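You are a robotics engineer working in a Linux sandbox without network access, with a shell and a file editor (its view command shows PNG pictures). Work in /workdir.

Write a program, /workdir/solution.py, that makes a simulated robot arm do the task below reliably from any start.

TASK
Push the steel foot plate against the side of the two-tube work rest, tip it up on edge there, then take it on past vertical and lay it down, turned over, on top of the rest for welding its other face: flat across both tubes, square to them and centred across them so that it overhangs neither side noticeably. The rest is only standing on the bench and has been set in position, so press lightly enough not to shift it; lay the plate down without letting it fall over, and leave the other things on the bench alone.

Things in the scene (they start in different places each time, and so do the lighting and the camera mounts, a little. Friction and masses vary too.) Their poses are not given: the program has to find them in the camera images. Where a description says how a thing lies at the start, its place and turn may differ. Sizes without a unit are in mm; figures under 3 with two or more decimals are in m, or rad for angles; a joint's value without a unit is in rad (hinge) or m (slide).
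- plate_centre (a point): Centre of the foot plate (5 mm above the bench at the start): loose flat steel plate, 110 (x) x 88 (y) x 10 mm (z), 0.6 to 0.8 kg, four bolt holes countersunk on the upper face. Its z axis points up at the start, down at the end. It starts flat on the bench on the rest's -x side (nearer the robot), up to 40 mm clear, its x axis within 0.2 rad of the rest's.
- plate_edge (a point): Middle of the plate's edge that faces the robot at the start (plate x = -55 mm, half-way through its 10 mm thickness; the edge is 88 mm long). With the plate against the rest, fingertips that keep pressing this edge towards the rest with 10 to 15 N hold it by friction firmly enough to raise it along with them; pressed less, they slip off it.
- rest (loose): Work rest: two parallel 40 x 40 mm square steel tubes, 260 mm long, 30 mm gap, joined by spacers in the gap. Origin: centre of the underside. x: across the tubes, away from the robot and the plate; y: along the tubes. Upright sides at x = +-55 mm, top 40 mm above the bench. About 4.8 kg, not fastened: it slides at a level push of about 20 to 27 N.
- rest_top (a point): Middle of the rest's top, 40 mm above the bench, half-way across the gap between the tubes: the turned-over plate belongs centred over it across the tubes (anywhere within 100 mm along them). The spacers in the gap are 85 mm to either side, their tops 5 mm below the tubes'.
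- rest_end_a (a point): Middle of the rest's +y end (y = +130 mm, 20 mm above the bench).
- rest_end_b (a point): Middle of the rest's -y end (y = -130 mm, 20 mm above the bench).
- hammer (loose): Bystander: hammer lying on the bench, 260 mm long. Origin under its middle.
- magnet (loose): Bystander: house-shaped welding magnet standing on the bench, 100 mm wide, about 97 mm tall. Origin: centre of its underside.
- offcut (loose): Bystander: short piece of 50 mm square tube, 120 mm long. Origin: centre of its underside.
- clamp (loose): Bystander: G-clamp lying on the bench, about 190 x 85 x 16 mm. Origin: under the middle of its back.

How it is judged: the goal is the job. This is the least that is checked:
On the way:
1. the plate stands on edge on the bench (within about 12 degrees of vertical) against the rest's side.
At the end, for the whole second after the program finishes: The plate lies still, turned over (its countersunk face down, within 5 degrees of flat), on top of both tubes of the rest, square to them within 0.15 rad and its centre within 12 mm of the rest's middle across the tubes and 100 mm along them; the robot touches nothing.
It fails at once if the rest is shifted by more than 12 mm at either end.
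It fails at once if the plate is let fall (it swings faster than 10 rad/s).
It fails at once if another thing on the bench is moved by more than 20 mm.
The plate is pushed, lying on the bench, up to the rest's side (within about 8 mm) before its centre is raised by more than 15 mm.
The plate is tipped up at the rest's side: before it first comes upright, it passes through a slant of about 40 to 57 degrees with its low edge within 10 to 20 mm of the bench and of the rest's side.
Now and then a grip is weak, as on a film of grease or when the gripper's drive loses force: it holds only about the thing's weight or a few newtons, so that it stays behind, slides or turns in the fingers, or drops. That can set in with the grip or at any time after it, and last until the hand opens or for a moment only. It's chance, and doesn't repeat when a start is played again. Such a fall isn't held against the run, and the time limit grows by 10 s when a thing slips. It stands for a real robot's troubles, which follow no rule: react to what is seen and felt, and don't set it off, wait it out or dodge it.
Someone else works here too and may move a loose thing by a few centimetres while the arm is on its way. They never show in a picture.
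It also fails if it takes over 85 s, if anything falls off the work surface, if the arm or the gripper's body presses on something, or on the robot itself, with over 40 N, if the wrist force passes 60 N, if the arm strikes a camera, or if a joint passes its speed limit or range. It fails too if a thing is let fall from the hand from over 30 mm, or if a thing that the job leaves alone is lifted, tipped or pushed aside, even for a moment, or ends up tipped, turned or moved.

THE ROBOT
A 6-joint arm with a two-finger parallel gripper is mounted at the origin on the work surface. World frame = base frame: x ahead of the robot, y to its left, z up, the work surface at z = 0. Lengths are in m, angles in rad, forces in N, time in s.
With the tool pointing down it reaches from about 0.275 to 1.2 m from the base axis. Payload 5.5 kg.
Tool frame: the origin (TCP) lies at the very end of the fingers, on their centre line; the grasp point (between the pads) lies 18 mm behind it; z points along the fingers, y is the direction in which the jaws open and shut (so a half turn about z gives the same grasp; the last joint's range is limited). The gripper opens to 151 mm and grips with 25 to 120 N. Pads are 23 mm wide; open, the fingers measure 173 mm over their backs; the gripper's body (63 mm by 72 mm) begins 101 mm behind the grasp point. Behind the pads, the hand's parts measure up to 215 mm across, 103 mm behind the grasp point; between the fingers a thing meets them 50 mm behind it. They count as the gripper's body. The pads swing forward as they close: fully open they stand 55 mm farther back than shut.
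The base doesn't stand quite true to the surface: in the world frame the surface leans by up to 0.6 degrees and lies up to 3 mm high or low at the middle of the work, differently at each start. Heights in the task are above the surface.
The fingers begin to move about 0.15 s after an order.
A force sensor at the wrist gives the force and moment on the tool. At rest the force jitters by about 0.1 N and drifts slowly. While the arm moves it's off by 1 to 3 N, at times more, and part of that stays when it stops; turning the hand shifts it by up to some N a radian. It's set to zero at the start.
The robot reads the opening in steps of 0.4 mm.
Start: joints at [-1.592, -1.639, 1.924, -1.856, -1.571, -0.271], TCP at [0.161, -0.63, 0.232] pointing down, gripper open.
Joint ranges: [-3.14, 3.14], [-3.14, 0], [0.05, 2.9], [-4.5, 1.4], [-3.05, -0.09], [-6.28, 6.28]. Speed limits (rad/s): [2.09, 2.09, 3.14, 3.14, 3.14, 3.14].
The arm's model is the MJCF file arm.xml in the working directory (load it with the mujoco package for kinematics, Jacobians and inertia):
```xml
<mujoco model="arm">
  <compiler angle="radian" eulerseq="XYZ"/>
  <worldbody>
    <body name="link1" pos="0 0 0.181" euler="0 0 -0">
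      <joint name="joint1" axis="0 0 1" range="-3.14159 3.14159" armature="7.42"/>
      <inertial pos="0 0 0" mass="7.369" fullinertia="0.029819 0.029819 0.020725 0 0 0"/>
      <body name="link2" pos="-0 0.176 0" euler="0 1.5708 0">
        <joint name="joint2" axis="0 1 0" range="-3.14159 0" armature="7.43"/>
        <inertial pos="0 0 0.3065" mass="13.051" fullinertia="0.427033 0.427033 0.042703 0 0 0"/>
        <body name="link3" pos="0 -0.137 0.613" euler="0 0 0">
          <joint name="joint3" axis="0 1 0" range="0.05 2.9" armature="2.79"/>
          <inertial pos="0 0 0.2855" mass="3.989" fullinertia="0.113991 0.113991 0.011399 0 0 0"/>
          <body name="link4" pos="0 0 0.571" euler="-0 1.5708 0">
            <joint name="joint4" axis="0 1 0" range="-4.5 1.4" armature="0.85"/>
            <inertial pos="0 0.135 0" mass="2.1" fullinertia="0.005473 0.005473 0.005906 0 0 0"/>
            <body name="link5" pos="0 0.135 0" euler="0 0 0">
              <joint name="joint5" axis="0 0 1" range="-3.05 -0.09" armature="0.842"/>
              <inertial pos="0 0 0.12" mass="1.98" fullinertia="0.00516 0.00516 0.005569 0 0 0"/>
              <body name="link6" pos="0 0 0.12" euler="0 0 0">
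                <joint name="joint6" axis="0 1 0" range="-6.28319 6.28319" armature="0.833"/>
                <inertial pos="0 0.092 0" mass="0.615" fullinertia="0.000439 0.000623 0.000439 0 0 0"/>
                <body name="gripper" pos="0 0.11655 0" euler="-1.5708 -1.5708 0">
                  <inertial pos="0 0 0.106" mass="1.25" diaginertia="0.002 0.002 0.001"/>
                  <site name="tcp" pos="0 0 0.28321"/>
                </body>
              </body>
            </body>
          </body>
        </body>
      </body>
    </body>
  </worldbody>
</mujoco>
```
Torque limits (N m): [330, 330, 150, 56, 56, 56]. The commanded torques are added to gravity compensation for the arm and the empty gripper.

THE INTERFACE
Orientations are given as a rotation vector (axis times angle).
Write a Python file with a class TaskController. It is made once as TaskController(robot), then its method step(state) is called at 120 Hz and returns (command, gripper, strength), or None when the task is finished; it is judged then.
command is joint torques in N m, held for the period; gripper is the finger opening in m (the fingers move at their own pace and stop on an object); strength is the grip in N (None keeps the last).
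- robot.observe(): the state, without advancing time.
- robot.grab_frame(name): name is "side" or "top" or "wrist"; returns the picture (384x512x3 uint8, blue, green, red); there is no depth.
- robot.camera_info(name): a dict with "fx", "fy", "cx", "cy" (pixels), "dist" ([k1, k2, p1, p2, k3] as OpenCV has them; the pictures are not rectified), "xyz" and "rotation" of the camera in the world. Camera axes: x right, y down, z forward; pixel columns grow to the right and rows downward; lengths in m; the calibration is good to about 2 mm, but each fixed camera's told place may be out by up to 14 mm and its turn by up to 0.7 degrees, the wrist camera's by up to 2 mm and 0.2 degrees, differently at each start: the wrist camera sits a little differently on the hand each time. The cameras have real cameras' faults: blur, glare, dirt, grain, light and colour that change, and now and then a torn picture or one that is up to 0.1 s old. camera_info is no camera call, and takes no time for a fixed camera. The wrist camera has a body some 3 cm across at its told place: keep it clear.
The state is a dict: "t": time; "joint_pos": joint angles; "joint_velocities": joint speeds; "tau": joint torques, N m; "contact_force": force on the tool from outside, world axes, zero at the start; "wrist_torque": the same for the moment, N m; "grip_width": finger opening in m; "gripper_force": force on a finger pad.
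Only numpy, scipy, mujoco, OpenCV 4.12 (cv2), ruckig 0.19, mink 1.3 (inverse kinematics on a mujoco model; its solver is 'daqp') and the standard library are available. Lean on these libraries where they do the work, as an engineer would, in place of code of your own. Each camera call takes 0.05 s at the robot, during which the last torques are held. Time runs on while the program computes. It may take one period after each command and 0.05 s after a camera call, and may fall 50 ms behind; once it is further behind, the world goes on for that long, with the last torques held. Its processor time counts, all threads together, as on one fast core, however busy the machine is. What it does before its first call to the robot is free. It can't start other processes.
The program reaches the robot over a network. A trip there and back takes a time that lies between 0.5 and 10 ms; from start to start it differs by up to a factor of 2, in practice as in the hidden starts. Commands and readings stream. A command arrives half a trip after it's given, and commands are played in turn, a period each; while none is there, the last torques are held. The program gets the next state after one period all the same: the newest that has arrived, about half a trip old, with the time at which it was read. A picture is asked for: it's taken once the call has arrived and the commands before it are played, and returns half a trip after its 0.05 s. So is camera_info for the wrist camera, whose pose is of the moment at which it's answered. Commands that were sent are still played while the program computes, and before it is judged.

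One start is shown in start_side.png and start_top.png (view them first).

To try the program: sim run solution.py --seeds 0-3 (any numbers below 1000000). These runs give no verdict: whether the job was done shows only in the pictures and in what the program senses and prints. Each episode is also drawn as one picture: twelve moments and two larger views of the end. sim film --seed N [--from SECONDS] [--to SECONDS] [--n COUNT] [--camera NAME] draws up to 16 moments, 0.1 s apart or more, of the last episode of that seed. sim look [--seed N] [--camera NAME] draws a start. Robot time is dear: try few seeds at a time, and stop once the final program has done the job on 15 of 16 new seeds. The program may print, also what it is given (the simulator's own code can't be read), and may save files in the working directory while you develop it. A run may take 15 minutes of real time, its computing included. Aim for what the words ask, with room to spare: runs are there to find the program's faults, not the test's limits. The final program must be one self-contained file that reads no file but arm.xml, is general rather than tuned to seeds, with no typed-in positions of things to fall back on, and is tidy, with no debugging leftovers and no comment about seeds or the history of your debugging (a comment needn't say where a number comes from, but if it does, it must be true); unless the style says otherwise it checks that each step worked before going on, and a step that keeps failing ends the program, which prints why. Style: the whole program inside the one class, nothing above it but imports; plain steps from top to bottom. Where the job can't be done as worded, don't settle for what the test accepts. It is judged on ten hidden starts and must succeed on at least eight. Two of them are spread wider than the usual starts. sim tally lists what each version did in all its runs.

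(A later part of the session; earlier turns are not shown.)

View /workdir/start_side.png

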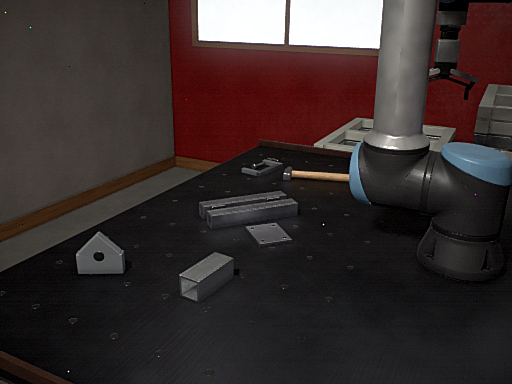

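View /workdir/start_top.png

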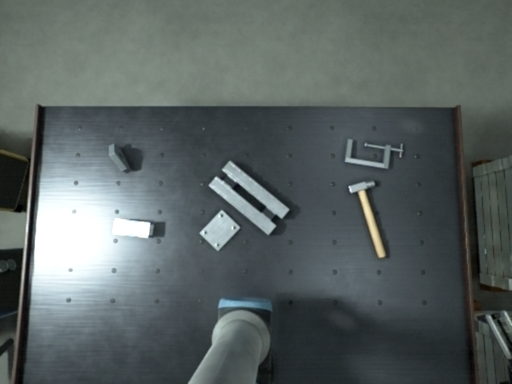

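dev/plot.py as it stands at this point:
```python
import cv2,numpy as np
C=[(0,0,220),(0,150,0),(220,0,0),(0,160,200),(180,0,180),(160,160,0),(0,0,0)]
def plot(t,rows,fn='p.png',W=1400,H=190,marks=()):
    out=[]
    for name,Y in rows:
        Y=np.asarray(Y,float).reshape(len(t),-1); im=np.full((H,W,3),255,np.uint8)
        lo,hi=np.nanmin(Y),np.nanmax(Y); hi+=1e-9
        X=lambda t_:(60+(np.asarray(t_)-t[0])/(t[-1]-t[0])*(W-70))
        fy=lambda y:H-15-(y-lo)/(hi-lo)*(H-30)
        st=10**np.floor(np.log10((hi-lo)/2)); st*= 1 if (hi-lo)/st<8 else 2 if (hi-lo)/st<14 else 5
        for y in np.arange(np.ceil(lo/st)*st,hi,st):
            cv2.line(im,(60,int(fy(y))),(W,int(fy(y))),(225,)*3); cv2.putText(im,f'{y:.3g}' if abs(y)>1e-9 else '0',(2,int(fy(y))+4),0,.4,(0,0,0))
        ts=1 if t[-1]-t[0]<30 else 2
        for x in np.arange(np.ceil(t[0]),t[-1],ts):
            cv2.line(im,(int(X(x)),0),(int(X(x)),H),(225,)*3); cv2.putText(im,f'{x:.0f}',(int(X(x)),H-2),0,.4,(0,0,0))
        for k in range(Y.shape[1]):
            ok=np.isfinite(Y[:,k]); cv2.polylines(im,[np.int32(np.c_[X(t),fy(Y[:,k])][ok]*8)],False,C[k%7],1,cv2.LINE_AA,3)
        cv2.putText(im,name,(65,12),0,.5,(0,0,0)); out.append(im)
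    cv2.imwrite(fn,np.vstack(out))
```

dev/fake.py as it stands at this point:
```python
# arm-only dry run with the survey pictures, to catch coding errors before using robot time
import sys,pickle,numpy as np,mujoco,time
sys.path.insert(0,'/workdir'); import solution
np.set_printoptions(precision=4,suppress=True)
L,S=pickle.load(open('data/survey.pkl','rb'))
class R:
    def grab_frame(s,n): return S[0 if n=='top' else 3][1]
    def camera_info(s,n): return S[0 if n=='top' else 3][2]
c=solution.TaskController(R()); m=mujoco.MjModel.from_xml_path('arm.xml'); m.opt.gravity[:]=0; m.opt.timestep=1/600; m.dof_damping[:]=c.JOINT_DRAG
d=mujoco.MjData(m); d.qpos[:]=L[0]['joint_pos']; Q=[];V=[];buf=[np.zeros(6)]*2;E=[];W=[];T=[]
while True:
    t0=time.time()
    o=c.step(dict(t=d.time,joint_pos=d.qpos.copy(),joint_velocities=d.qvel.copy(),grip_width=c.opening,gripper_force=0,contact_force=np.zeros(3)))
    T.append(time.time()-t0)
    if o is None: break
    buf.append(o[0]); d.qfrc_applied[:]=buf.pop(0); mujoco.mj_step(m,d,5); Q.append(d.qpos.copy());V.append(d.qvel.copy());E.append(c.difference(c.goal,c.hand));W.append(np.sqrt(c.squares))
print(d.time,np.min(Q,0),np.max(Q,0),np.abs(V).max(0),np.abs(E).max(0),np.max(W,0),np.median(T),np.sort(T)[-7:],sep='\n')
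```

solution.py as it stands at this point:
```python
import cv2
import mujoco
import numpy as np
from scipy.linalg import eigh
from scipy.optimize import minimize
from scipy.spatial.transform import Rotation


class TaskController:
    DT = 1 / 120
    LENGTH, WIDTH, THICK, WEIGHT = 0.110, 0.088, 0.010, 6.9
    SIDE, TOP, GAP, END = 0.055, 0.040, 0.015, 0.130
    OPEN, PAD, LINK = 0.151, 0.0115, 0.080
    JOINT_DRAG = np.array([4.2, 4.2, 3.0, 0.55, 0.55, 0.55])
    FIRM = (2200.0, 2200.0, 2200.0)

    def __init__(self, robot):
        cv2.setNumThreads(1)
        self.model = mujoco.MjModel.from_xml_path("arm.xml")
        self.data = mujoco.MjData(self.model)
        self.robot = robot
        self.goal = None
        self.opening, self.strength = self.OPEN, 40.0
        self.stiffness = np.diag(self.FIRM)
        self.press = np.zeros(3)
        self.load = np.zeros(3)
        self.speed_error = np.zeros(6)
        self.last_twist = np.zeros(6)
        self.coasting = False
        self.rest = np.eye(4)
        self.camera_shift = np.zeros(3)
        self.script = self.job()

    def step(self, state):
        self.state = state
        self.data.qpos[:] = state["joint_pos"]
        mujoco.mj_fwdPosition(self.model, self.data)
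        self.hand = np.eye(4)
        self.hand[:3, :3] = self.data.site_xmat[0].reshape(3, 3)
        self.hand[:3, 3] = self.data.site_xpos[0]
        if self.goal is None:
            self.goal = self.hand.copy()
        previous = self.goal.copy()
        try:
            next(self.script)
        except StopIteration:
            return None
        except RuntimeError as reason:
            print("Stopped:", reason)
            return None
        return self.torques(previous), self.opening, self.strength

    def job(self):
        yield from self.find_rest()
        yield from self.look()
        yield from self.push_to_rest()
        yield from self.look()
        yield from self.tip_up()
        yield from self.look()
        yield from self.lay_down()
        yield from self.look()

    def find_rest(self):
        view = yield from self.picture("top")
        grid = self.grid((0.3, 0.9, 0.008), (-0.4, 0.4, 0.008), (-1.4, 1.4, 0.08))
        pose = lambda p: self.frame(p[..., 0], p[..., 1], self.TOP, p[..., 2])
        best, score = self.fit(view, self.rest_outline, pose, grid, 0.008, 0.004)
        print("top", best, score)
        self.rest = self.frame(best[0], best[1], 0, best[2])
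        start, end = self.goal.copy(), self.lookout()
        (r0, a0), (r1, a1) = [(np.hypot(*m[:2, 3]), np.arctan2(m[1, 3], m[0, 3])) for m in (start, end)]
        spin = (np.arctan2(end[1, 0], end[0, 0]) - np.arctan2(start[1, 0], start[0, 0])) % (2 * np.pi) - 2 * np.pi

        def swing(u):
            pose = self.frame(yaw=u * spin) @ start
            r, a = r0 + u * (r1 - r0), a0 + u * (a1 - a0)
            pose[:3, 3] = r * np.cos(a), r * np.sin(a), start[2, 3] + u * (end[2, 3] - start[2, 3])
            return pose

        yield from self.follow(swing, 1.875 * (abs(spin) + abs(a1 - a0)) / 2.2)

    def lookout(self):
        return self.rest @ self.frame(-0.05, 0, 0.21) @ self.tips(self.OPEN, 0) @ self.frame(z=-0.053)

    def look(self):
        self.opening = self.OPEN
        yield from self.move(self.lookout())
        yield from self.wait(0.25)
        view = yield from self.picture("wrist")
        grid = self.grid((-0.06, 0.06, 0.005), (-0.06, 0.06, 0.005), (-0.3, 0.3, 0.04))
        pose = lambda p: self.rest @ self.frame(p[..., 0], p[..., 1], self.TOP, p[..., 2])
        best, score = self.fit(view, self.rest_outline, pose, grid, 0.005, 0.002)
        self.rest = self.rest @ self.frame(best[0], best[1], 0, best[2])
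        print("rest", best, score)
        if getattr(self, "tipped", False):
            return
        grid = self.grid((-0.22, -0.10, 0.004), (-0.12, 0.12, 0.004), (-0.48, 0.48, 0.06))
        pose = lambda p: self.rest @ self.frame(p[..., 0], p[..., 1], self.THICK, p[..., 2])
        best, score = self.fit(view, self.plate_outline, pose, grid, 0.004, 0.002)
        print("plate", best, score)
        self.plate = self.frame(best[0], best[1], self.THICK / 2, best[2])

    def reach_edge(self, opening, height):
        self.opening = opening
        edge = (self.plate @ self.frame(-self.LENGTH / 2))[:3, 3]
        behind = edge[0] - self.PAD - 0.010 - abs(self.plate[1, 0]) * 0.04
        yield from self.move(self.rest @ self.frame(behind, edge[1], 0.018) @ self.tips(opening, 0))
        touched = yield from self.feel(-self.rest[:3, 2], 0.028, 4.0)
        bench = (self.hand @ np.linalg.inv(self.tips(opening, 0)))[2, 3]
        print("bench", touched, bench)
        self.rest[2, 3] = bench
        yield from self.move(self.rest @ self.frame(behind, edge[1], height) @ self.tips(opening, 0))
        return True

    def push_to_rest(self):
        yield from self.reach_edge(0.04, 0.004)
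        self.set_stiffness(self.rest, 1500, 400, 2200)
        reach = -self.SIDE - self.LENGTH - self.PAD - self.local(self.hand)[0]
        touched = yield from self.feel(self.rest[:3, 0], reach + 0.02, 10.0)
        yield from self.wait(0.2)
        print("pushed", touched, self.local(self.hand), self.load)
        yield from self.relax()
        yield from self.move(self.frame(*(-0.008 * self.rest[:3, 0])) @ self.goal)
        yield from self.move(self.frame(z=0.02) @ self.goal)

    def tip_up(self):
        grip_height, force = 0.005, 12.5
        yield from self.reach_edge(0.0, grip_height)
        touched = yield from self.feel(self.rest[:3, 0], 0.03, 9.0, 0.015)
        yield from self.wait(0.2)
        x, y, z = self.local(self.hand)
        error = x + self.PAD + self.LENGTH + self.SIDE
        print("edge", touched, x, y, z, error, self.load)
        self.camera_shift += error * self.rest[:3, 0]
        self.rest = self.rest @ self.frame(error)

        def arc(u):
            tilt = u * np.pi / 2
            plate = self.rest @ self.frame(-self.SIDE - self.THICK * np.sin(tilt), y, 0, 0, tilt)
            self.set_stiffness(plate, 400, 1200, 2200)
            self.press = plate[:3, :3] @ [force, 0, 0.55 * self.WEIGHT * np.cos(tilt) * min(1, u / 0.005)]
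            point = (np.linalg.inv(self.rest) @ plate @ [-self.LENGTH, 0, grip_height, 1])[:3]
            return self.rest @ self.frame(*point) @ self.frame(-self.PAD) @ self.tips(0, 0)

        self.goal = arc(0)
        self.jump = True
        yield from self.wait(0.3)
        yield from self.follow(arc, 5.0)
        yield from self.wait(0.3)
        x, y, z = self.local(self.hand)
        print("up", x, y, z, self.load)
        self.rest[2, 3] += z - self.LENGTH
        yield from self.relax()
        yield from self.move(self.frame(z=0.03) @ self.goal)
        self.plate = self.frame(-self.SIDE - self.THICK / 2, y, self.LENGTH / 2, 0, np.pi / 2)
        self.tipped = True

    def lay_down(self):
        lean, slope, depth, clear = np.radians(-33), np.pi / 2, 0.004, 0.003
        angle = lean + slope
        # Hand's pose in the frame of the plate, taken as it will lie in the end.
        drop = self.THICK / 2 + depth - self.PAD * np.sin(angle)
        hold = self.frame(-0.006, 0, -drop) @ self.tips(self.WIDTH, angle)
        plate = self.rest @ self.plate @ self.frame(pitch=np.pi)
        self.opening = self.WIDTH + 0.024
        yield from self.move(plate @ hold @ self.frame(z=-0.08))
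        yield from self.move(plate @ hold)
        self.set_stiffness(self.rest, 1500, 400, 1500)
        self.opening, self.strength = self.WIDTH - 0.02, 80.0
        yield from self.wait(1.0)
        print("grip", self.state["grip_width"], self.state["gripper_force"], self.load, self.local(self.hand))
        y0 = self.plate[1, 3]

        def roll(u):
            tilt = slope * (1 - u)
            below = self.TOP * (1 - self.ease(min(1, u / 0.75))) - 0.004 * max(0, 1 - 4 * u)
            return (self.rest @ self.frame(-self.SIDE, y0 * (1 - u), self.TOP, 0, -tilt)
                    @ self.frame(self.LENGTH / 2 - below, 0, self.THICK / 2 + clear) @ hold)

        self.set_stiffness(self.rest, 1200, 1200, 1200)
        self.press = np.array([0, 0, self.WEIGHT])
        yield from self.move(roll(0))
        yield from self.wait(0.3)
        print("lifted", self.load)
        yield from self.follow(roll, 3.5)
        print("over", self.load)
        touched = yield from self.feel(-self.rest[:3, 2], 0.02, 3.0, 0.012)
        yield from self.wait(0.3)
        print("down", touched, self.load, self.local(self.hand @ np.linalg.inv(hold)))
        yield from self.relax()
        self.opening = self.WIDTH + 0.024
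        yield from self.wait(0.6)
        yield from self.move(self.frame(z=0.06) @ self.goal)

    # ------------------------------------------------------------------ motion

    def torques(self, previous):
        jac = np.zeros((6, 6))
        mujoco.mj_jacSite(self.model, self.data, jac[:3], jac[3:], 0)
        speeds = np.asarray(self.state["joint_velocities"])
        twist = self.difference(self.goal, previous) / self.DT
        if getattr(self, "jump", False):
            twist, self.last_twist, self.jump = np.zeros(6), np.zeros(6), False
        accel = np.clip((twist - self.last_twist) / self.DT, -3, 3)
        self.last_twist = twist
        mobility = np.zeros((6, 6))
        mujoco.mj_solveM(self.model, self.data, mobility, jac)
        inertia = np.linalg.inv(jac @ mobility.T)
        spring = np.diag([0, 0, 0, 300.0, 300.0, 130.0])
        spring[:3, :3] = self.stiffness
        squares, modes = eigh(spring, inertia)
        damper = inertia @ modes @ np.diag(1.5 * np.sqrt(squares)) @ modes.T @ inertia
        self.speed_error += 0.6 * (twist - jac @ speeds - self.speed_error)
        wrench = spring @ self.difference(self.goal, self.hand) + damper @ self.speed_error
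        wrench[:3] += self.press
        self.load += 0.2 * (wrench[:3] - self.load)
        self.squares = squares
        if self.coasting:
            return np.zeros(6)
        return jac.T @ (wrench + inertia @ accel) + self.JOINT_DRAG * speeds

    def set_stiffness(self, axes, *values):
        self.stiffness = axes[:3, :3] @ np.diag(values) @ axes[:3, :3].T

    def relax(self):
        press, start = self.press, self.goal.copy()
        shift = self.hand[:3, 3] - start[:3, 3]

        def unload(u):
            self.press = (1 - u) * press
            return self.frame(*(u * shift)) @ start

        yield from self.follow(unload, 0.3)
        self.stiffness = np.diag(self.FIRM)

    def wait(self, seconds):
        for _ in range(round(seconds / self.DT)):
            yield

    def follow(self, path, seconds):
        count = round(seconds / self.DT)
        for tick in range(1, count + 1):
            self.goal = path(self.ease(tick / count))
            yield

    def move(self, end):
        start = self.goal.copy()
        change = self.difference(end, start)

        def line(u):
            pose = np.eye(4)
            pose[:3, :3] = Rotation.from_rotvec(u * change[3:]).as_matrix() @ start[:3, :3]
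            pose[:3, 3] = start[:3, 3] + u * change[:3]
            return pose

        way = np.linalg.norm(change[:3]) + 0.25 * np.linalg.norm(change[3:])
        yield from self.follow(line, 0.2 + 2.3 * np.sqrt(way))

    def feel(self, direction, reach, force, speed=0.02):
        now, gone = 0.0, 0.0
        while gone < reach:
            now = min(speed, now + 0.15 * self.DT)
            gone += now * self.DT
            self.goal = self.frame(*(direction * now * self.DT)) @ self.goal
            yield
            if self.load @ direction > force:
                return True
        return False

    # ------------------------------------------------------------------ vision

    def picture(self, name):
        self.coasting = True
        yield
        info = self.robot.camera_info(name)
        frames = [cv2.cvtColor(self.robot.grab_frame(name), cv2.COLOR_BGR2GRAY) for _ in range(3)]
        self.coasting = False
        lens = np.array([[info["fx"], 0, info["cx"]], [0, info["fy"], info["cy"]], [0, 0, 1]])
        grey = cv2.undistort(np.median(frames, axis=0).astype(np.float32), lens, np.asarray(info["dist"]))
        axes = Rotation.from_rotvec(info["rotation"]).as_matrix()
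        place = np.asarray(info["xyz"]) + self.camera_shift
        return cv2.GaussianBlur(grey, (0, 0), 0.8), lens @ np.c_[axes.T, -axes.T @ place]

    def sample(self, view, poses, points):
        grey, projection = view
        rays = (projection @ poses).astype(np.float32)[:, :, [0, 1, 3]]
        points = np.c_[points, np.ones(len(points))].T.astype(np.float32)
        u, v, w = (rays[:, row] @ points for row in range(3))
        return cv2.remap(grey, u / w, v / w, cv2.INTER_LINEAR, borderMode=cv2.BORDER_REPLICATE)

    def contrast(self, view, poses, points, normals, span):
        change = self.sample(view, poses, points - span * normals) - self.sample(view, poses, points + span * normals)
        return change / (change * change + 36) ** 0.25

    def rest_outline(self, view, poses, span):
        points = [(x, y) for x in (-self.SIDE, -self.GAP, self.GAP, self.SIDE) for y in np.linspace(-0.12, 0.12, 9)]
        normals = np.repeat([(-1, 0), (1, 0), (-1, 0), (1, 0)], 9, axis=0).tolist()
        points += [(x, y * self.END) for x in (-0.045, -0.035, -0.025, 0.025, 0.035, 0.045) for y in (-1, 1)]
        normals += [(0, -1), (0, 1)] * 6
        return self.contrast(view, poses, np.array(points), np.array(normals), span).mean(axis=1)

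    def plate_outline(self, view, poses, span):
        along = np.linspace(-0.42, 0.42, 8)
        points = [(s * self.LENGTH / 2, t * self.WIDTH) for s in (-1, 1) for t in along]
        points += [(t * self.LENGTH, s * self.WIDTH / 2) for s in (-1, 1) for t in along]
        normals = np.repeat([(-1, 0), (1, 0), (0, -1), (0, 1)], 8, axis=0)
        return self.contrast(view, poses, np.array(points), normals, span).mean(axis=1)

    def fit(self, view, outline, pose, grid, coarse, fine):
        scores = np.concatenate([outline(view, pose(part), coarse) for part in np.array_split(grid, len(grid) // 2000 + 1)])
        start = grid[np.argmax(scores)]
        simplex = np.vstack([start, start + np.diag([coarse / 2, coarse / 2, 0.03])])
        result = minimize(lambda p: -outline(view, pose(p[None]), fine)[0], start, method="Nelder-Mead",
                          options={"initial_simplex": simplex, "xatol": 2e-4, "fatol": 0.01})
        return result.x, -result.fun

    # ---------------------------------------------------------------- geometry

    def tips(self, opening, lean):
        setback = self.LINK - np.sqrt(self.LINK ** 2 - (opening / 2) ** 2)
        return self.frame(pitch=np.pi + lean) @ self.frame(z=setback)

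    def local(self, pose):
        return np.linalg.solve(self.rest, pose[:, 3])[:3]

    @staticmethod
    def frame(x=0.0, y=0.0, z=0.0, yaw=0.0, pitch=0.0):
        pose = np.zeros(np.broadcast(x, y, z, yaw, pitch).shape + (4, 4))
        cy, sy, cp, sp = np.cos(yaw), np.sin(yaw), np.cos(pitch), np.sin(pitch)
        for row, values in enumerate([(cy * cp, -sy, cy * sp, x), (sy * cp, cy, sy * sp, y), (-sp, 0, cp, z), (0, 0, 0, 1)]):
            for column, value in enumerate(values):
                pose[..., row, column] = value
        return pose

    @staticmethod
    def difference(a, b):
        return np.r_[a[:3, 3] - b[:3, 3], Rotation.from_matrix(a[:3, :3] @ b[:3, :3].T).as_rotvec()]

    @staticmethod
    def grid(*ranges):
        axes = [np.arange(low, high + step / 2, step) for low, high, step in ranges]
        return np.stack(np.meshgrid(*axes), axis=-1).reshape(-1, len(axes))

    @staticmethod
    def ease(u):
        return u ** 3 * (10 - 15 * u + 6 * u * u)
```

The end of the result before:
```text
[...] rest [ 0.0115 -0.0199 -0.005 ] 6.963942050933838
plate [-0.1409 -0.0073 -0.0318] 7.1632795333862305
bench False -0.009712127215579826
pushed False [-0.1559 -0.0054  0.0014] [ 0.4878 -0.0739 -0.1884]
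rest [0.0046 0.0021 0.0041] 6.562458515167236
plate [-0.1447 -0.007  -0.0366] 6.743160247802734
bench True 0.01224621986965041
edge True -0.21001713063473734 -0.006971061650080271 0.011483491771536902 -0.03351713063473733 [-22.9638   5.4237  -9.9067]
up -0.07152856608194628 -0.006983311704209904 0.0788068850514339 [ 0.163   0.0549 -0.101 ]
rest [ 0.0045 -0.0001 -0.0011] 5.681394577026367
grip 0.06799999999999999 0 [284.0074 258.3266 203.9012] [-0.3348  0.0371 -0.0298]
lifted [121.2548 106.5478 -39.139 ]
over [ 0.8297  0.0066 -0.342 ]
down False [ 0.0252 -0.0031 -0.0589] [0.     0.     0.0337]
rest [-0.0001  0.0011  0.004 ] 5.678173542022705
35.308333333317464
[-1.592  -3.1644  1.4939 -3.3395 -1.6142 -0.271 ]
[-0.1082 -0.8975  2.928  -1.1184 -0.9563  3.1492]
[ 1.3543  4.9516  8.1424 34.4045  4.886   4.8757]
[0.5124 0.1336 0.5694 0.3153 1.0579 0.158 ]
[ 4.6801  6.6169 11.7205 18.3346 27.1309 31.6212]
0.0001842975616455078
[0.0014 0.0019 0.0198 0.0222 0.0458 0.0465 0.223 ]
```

```bash
cd /workdir; python -c "
import pickle,numpy as np
L,S=pickle.load(open('data/survey.pkl','rb'))
g=lambda k:np.array([l[k] for l in L])[1050:]
c=np.diff(g('cmd'),axis=0);t=np.diff(g('tau'),axis=0);v=np.diff(g('joint_velocities'),axis=0)
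for j in (0,1,2,3):
  A=np.stack([c[6-k:len(c)-k,j] for k in range(6)],1); print(np.round(np.linalg.lstsq(A,t[6:,j],rcond=None)[0],2))
"
python - <<'E'
import re
s=open('/workdir/solution.py').read()
s=s.replace("(2200.0, 2200.0, 2200.0)","(1600.0, 1600.0, 1600.0)").replace("1500, 400, 2200","1500, 400, 1600").replace("400, 1200, 2200","400, 1200, 1600")
s=s.replace("""        spring = np.diag([0, 0, 0, 300.0, 300.0, 130.0])
""","""        spring = np.diag([0, 0, 0, 100.0, 100.0, 100.0])
""").replace("np.diag(1.5 * np.sqrt(squares))","np.diag(np.minimum(1.7 * np.sqrt(squares), 23))")
open('/workdir/solution.py','w').write(s)
E
python dev/fake.py
```

```text
[-0.01 -0.03  0.7   0.04 -0.05 -0.06]
[-0.01 -0.04  0.7   0.11 -0.08 -0.13]
[-0.02 -0.09  0.74  0.22  0.06 -0.14]
[ 0.01 -0.11  0.73  0.08  0.02 -0.1 ]
top [ 0.6244  0.0875 -0.098 ] 9.412032127380371
rest [ 0.0115 -0.0199 -0.005 ] 6.963942050933838
plate [-0.1409 -0.0073 -0.0318] 7.1632795333862305
bench False -0.010202980235751639
pushed False [-0.156  -0.0055  0.0015] [ 0.0223 -0.0151 -0.4419]
rest [0.0047 0.0023 0.0058] 6.526940822601318
plate [-0.145  -0.0069 -0.0404] 6.715744972229004
bench False -0.02039858536401229
edge False -0.19280206140248157 -0.004646772858430159 0.0050292742394481005 -0.01630206140248156 [-0.0202  0.0073 -0.3494]
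up -0.07140788262905481 -0.004594928367182891 0.0785669717698041 [ 0.2751  0.0609 -0.1244]
rest [ 0.0196 -0.0062 -0.0047] 4.340837001800537
grip 0.06799999999999999 0 [-0.0987 -0.3209 -0.1057] [-0.0534 -0.0049  0.0376]
lifted [ 0.1291 -0.156  -0.1713]
over [ 0.5845 -0.0084 -0.25  ]
down False [ 0.0325 -0.0074 -0.0304] [0.     0.     0.0337]
rest [ 0.0002 -0.0004 -0.0013] 4.339086532592773
38.66666666664774
[-1.592  -1.924   1.4336 -3.3752 -1.6127 -0.271 ]
[-0.1447 -0.8237  2.753  -1.1316 -1.4547  3.1145]
[0.9486 0.9856 0.89   1.4133 0.1552 2.1903]
[0.0281 0.0058 0.0333 0.038  0.0609 0.0085]
[ 3.0657  5.1307 10.0497 11.4574 20.721  24.5572]
0.00018739700317382812
[0.0007 0.0015 0.0219 0.0224 0.0449 0.048  0.2355]
```

```bash
cd /workdir; python - <<'E'
s=open('/workdir/solution.py').read()
s=s.replace("""        self.data = mujoco.MjData(self.model)
""","""        self.model.opt.gravity[:] = 0
        self.data = mujoco.MjData(self.model)
""")
s=s.replace("""        mujoco.mj_fwdPosition(self.model, self.data)
""","""        self.data.qvel[:] = state["joint_velocities"]
        mujoco.mj_forward(self.model, self.data)
""")
s=s.replace("""        speeds = np.asarray(self.state["joint_velocities"])
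""","""        jac_rate = np.zeros((6, 6))
        mujoco.mj_jacDot(self.model, self.data, jac_rate[:3], jac_rate[3:], self.hand[:3, 3].copy(), self.model.body("gripper").id)
        speeds = self.data.qvel
""")
s=s.replace("inertia @ accel) + self.JOINT_DRAG * speeds","inertia @ (accel - jac_rate @ speeds)) + self.data.qfrc_bias + self.JOINT_DRAG * speeds")
s=s.replace("100.0, 100.0, 100.0","160.0, 160.0, 100.0")
open('/workdir/solution.py','w').write(s)
E
cat >> dev/fake.py <<'E'
sys.path.insert(0,'dev'); from plot import plot
E=np.array(E); plot(np.arange(len(E))/120,[('ep',np.clip(E[:,:3]*1e3,-6,6)),('er',np.clip(E[:,3:]*1e3,-20,20)),('v',V),('q',Q)])
E
python dev/fake.py | tail -8
```

View /workdir/p.png

```text
38.65833333331442
[-1.592  -1.8851  1.4321 -3.3766 -1.6125 -0.271 ]
[-0.1438 -0.8237  2.7474 -1.1297 -1.4748  3.1146]
[0.9408 0.9772 0.8711 1.4635 0.1517 2.1837]
[0.0285 0.0032 0.0333 0.0037 0.02   0.0015]
[ 3.6236  5.4702 10.0707 12.9031 21.8284 25.8338]
0.0001964569091796875
[0.0014 0.0017 0.0207 0.0211 0.0451 0.0507 0.2267]
```

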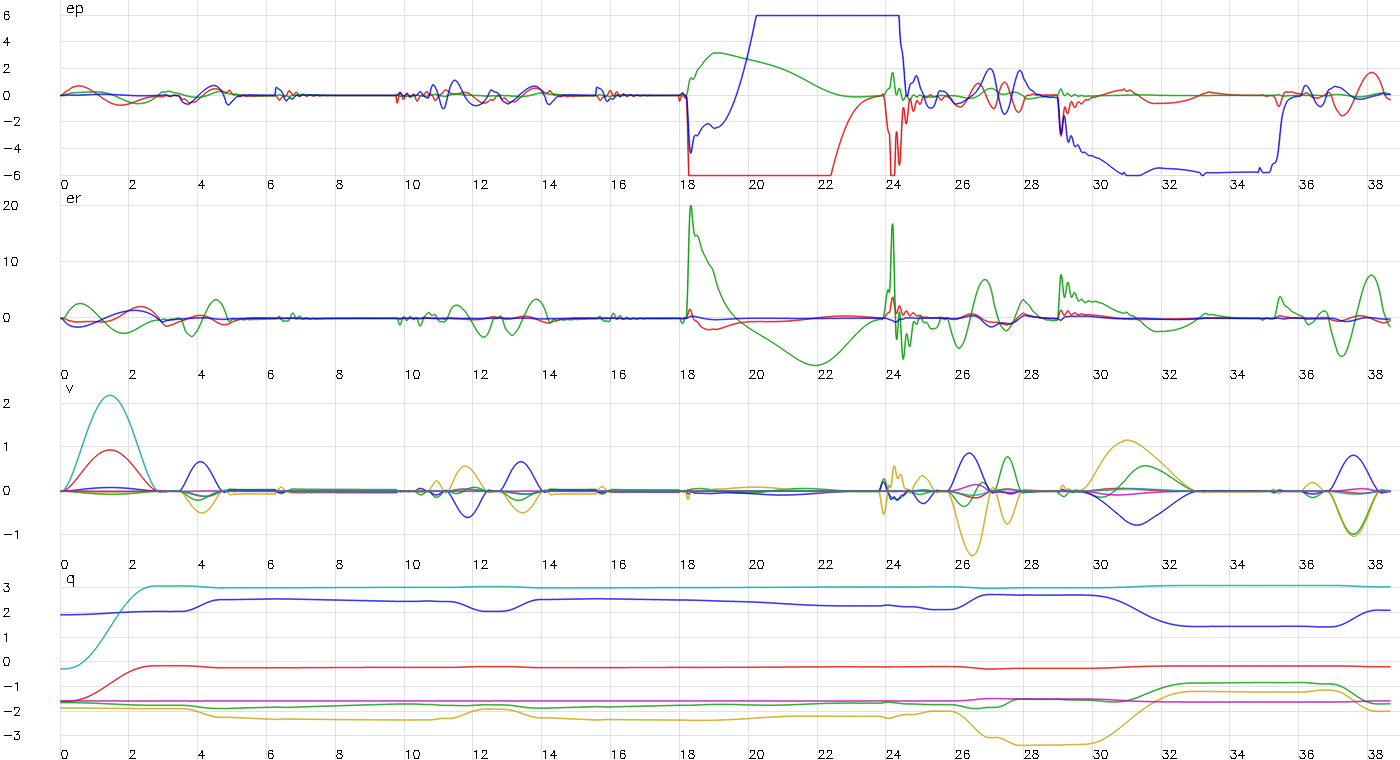

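```bash
cd /workdir; cat > dev/go.sh <<'E'
cd /workdir; cat solution.py dev/hook.py $2 > dev/trial.py; sim run dev/trial.py --seeds $1
E
cat > dev/show.py <<'E'
import sys,pickle,numpy as np; sys.path.insert(0,'/workdir/dev'); from plot import plot
L,F,I=pickle.load(open('/workdir/data/run%03d.pkl'%int(sys.argv[1]),'rb'))
if len(sys.argv)>2: L=[l for l in L if float(sys.argv[2])<=l['t']<=float(sys.argv[3])]
g=lambda k:np.array([l[k] for l in L]); R=L[-1]['rest']; A=R[:3,:3]
h=(g('hand')[:,:3,3]-R[:3,3])@A
plot(g('t'),[('pos',np.clip(h,-.25,.25)*1e3),('err',(g('goal')-g('hand'))[:,:3,3]@A*1e3),('load',g('load')@A),('-F',-g('contact_force')@A),('T',g('wrist_torque')@A),('w,f',np.c_[g('grip_width')*1e3,g('gripper_force')])],'/workdir/p.png')
E
bash dev/go.sh 1; python dev/show.py 0
```

```text
seed 1: ran (37.68 s, 0.45 s of it while the program computed)
  peaks (forces smoothed over 0.04 s; joint_speed as a share of its limit): {'wrist_N': 27.91, 'joint_speed': 0.69}
  printed:
    /workdir/data/run000.pkl
    top [ 0.6244  0.0875 -0.098 ] 9.412511825561523
    rest [ 0.0113 -0.0186 -0.0019] 6.872132778167725
    plate [-0.141  -0.0081 -0.0366] 7.121854782104492
    bench True 0.0009325027322899609
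    pushed True [-0.1776 -0.0063  0.0013] [ 9.6188 -0.7157  0.5897]
    rest [-0.0005 -0.0003  0.0002] 6.890506744384766
    plate [-0.1125 -0.0062  0.0025] 4.7307820320129395
    bench True 0.0008310388659970025
    edge True -0.17704992862964622 -0.006325425548404785 0.004721291181759013 -0.0005499286296462083 [ 8.4626 -0.4845  0.7904]
    up -0.07158183668210175 -0.006175222708351845 0.10879924093379417 [  0.1862  -0.124  -12.0413]
    rest [ 0.0007  0.0001 -0.0016] 6.542818546295166
    grip 0.0852 96.05266216925884 [ 1.3812 -0.4165 -1.875 ] [-0.0543 -0.0058  0.039 ]
    lifted [-0.1759 -0.0028  8.0075]
    over [ 0.7135 -0.0409  7.3487]
    down True [ 0.2774 -0.0316 -1.1001] [0.0001 0.     0.0459]
    rest [0.001  0.     0.0043] 5.7948479652404785
seed 1 drawn, picture: /workdir/pics/film_2_1.png
1 run
```

View /workdir/pics/film_2_1.png

View /workdir/p.png

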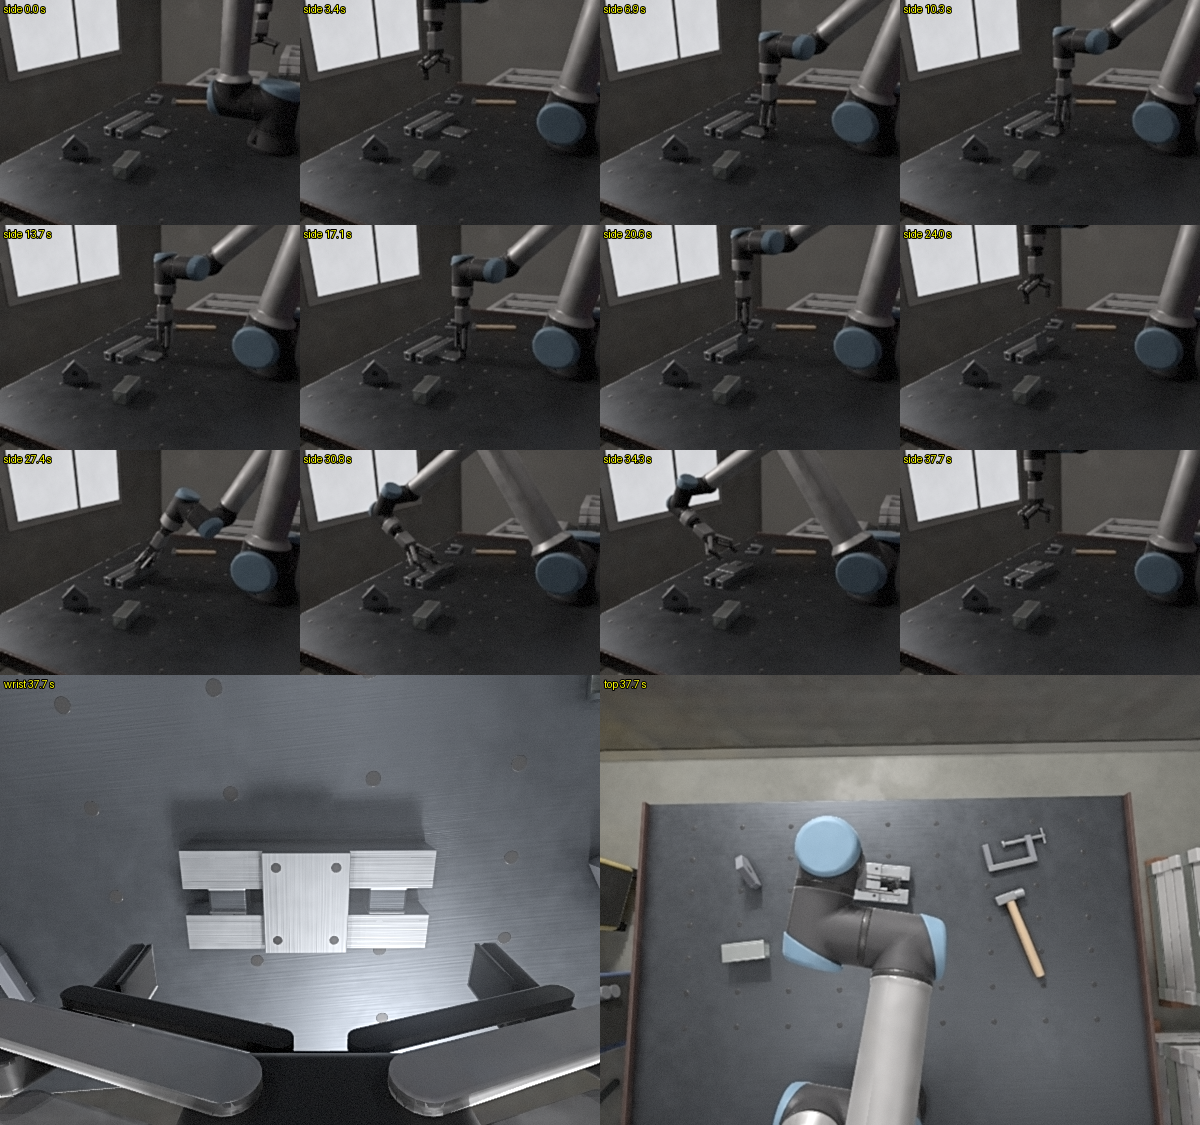

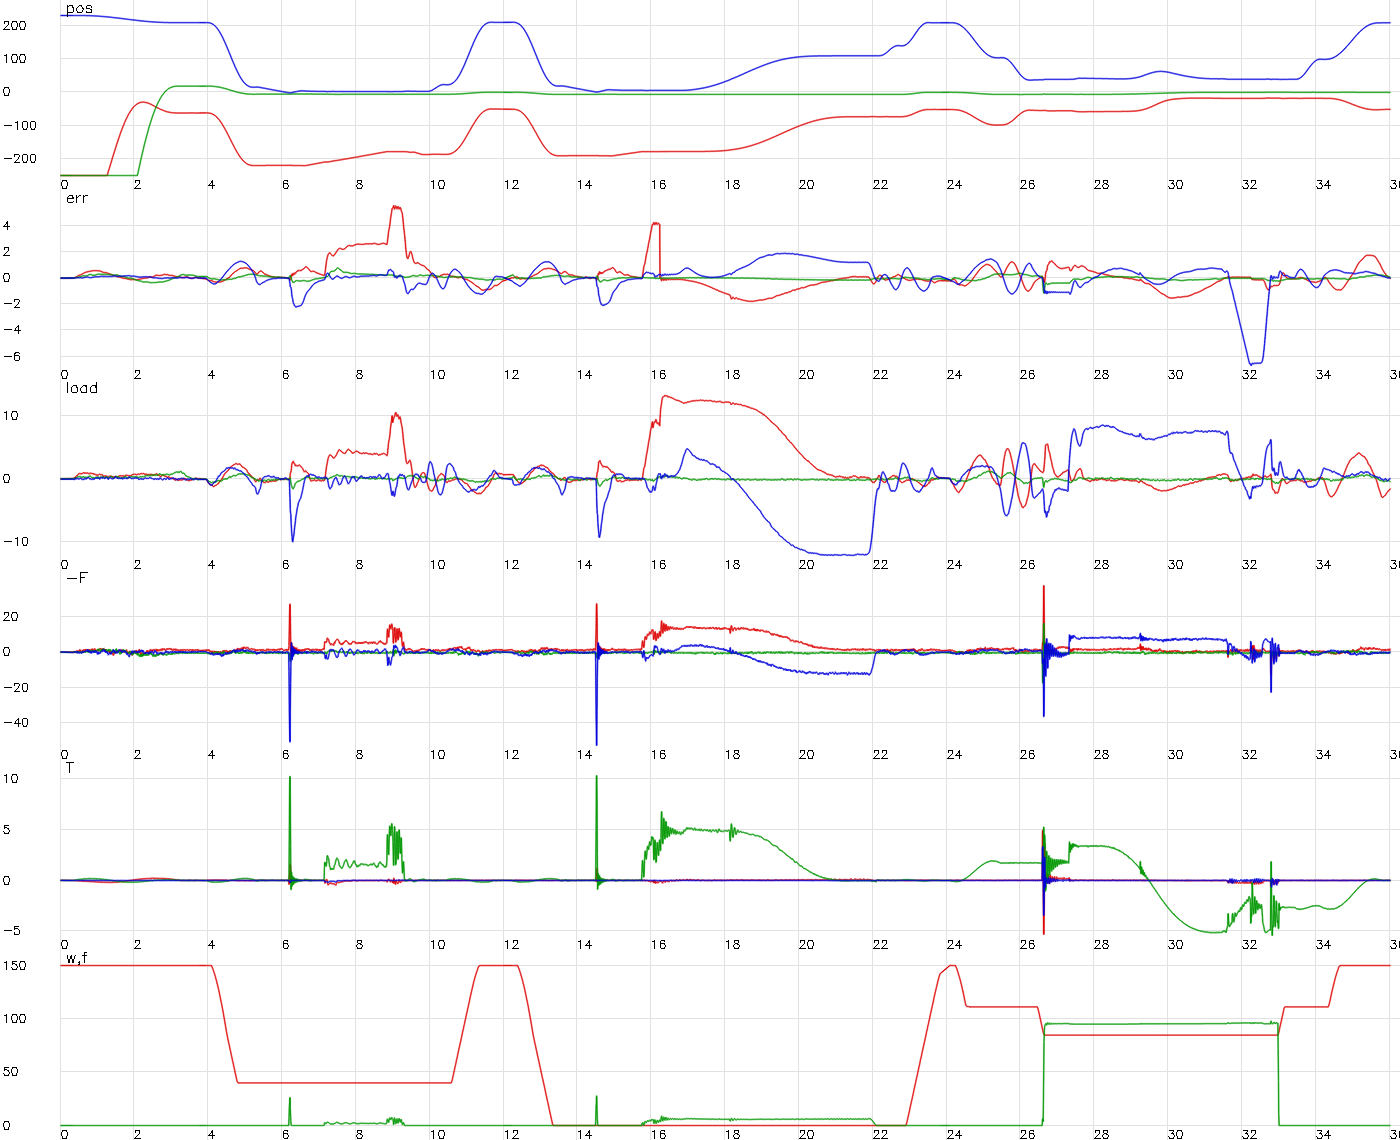

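```bash
cd /workdir; cat > dev/shots.py <<'E'
import sys,pickle,numpy as np,cv2
rows=[]
for a in sys.argv[1:]:
    L,F,I=pickle.load(open('/workdir/data/run%03d.pkl'%int(a),'rb'))
    rows+=[cv2.resize(f[2][60:310,106:406],None,fx=1.3,fy=1.3,interpolation=cv2.INTER_CUBIC) for f in F[::3] if f[0]=='wrist']
rows+=[rows[0]*0]*(-len(rows)%4)
cv2.imwrite('/workdir/m.png',np.vstack([np.hstack(rows[i:i+4]) for i in range(0,len(rows),4)]))
E
python dev/shots.py 0; sim film --seed 1 --from 16 --to 34 --n 16 --camera wrist
```

View /workdir/m.png

```text
picture: /workdir/pics/part_0_1.png
```

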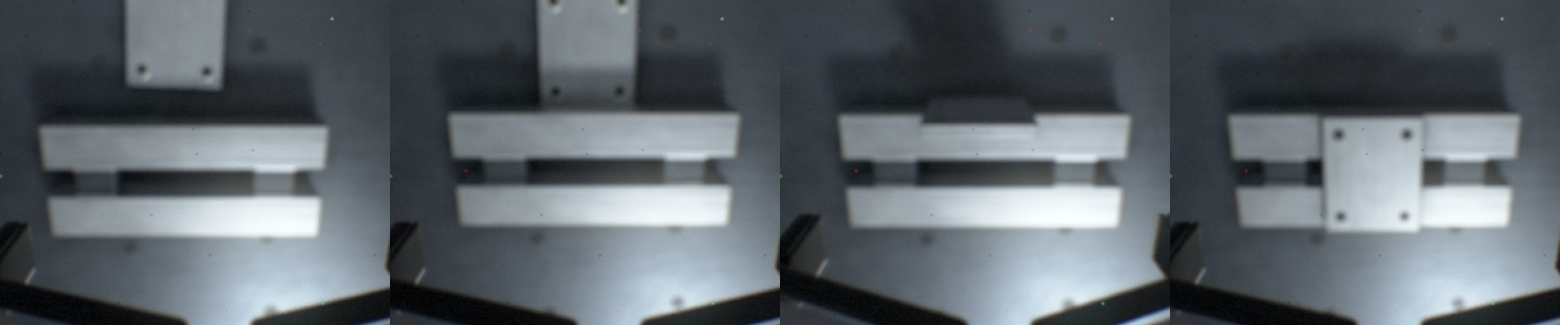

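View /workdir/pics/part_0_1.png

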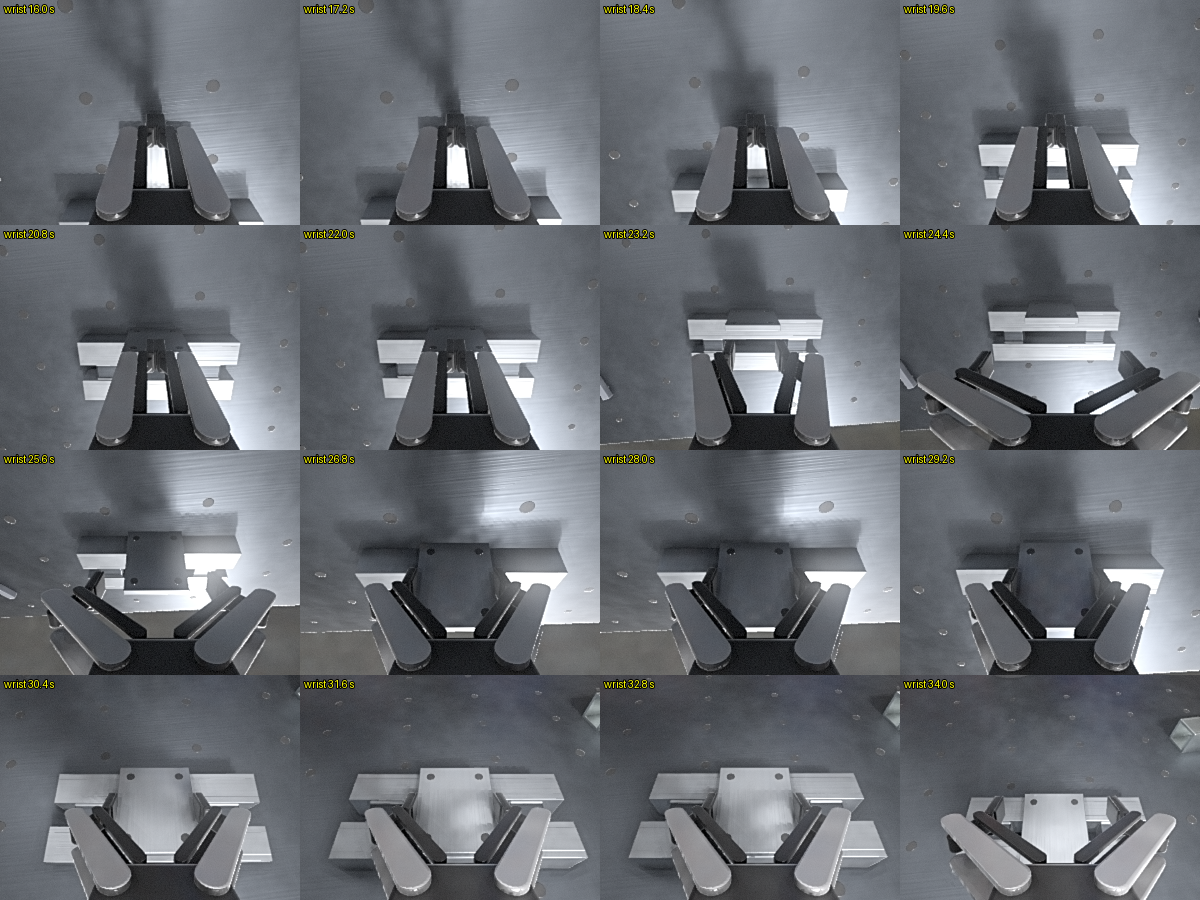

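```bash
cd /workdir; python -c "
import pickle,numpy as np
L,F,I=pickle.load(open('data/run000.pkl','rb'))
R=[l for l in L if 17<l['t']][0]['rest']
for l in [l for l in L if 16.3<l['t']<21.6][::20]:
    p=np.linalg.solve(R,l['hand'][:,3])[:3]+[.0115,0,0]
    th=0
    for i in range(20):
        d=p-[-.055-.01*np.sin(th),0,0]; th=np.arctan2(d[2],-d[0])-np.arctan2(5,110)
    u=np.array([-np.cos(th),0,np.sin(th)]);n=np.array([np.sin(th),0,np.cos(th)]); f=R[:3,:3].T@l['load']
    print('%.2f th %.1f r %.2f  N %.1f T %.1f'%(l['t'],np.degrees(th),d@u*1e3-110,-f@u,f@n), np.round(np.degrees(l['hand'][:3,2]@R[:3,0]),2))
"
for s in $(seq 10 39); do p=$(sim look --seed $s --camera top | sed 's/picture: //'); cp $p data/top_$s.png; done
cat > dev/toptest.py <<'E'
import sys,pickle,glob,numpy as np,cv2; sys.path.insert(0,'/workdir'); import solution
L,S=pickle.load(open('data/survey.pkl','rb')); ims=[]
for f in sorted(glob.glob('data/top_*.png')):
    im=cv2.imread(f)
    class R:
        def grab_frame(s,n): return im
        def camera_info(s,n): return S[0][2]
    c=solution.TaskController(R()); c.goal=np.eye(4); c.goal[0,3]=.5
    g=c.find_rest(); next(g); next(g)
    i=S[0][2]; A=cv2.Rodrigues(i['rotation'])[0]
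    P=(c.rest@np.array([[x,y,.04,1] for x,y in[(-.055,-.13),(.055,-.13),(.055,.13),(-.055,.13)]]).T).T[:,:3]
    uv=cv2.projectPoints((P-i['xyz'])@A,np.zeros(3),np.zeros(3),np.array([[i['fx'],0,i['cx']],[0,i['fy'],i['cy']],[0,0,1]]),i['dist'])[0]
    o=im.copy(); cv2.polylines(o,[np.int32(uv.round())],True,(0,0,255)); ims.append(o[100:310,128:384])
cv2.imwrite('m.png',np.vstack([np.hstack(ims[i:i+6]) for i in range(0,len(ims),6)]))
E
python dev/toptest.py
```

View /workdir/m.png

```text
16.31 th -0.1 r -0.01  N 12.9 T 0.5 -0.11
16.48 th -0.1 r -0.09  N 13.1 T 0.3 0.0
16.64 th -0.1 r -0.10  N 12.6 T 0.4 0.04
16.81 th -0.1 r -0.08  N 12.3 T 2.0 0.05
16.98 th 0.1 r -0.15  N 12.2 T 4.8 0.04
17.14 th 1.1 r -0.24  N 12.4 T 3.9 0.01
17.31 th 2.5 r -0.37  N 12.3 T 3.6 0.0
17.48 th 4.4 r -0.55  N 12.2 T 3.8 0.01
17.64 th 6.9 r -0.73  N 12.0 T 3.8 0.02
17.81 th 9.9 r -0.94  N 11.8 T 4.0 0.02
17.98 th 13.4 r -1.15  N 11.5 T 3.9 0.02
18.14 th 17.4 r -1.39  N 11.5 T 3.9 0.02
18.31 th 21.9 r -1.63  N 11.2 T 4.0 0.01
18.48 th 26.8 r -1.86  N 11.1 T 3.8 0.0
18.64 th 32.1 r -2.04  N 11.2 T 3.6 -0.01
18.81 th 37.5 r -2.19  N 11.3 T 3.5 -0.02
18.98 th 43.1 r -2.30  N 11.3 T 3.3 -0.04
19.14 th 48.7 r -2.34  N 11.4 T 3.0 -0.05
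19.31 th 54.4 r -2.32  N 11.6 T 2.5 -0.04
19.48 th 59.8 r -2.26  N 11.7 T 2.2 -0.05
19.64 th 64.9 r -2.18  N 11.7 T 2.0 -0.04
19.81 th 69.7 r -2.08  N 11.9 T 1.7 -0.04
19.98 th 74.1 r -1.96  N 11.8 T 1.2 -0.03
20.14 th 78.0 r -1.82  N 11.8 T 0.9 -0.01
20.31 th 81.3 r -1.70  N 12.0 T 0.7 -0.01
20.48 th 84.2 r -1.58  N 12.0 T 0.4 0.0
20.64 th 86.3 r -1.47  N 12.1 T 0.4 0.0
20.81 th 87.9 r -1.36  N 12.1 T 0.3 0.01
20.98 th 89.0 r -1.28  N 12.1 T 0.2 0.01
21.14 th 89.7 r -1.23  N 12.1 T 0.3 0.01
21.31 th 89.9 r -1.21  N 12.1 T 0.2 0.02
21.48 th 90.0 r -1.21  N 12.1 T 0.5 0.02
top [ 0.67805817 -0.06781848 -0.2012048 ] 9.416871070861816
top [ 0.58697606 -0.08217121 -0.31142212] 8.918675422668457
top [ 0.67762554  0.01487239 -0.07149941] 10.423477172851562
top [ 0.65745509  0.15277614 -0.03210253] 9.516719818115234
top [ 0.576859   -0.08041215  0.27017389] 9.50317668914795
top [ 0.58779917  0.13860049 -0.35696604] 10.646801948547363
top [ 0.63726587 -0.0676543  -0.49719694] 10.232834815979004
top [ 0.65654928 -0.14065413 -0.09169748] 9.283915519714355
top [ 0.67001016  0.05556946 -0.37227256] 9.368637084960938
top [ 0.65716578  0.12287519 -0.03559111] 8.647873878479004
top [0.67185521 0.09160603 0.29202399] 9.754508972167969
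top [ 0.60887309 -0.01107573 -0.15637557] 9.343592643737793
top [ 0.59816242 -0.16081254  0.07355267] 9.528213500976562
top [0.67948035 0.12364752 0.0991705 ] 9.568100929260254
top [0.6049015  0.09395821 0.21659598] 10.264180183410645
top [ 0.67723109 -0.02826454  0.22425669] 9.641213417053223
top [ 0.65443889 -0.06858724 -0.09871259] 9.10154914855957
top [ 0.5961419  -0.04658955 -0.51844484] 10.781996726989746
top [ 0.66355693  0.00887934 -0.08598094] 9.065022468566895
top [ 0.6615     -0.11935237 -0.26661745] 8.66249942779541
top [ 0.59525805 -0.05948441 -0.16300327] 10.007625579833984
top [ 0.61266817 -0.01783641  0.17460147] 9.915586471557617
top [0.63774948 0.16459398 0.03978341] 8.138829231262207
top [0.6956571  0.12069924 0.1502003 ] 8.59332275390625
top [ 0.62170358 -0.02626242 -0.03868856] 9.681683540344238
top [ 0.57531792 -0.09267907  0.2309432 ] 8.798226356506348
top [0.67063998 0.13595898 0.21630242] 8.458963394165039
top [0.63207679 0.13897648 0.35407511] 9.355469703674316
top [ 0.60262752 -0.10070184  0.16063427] 10.216307640075684
top [ 0.61804943  0.0883221  -0.22906124] 8.579155921936035
```

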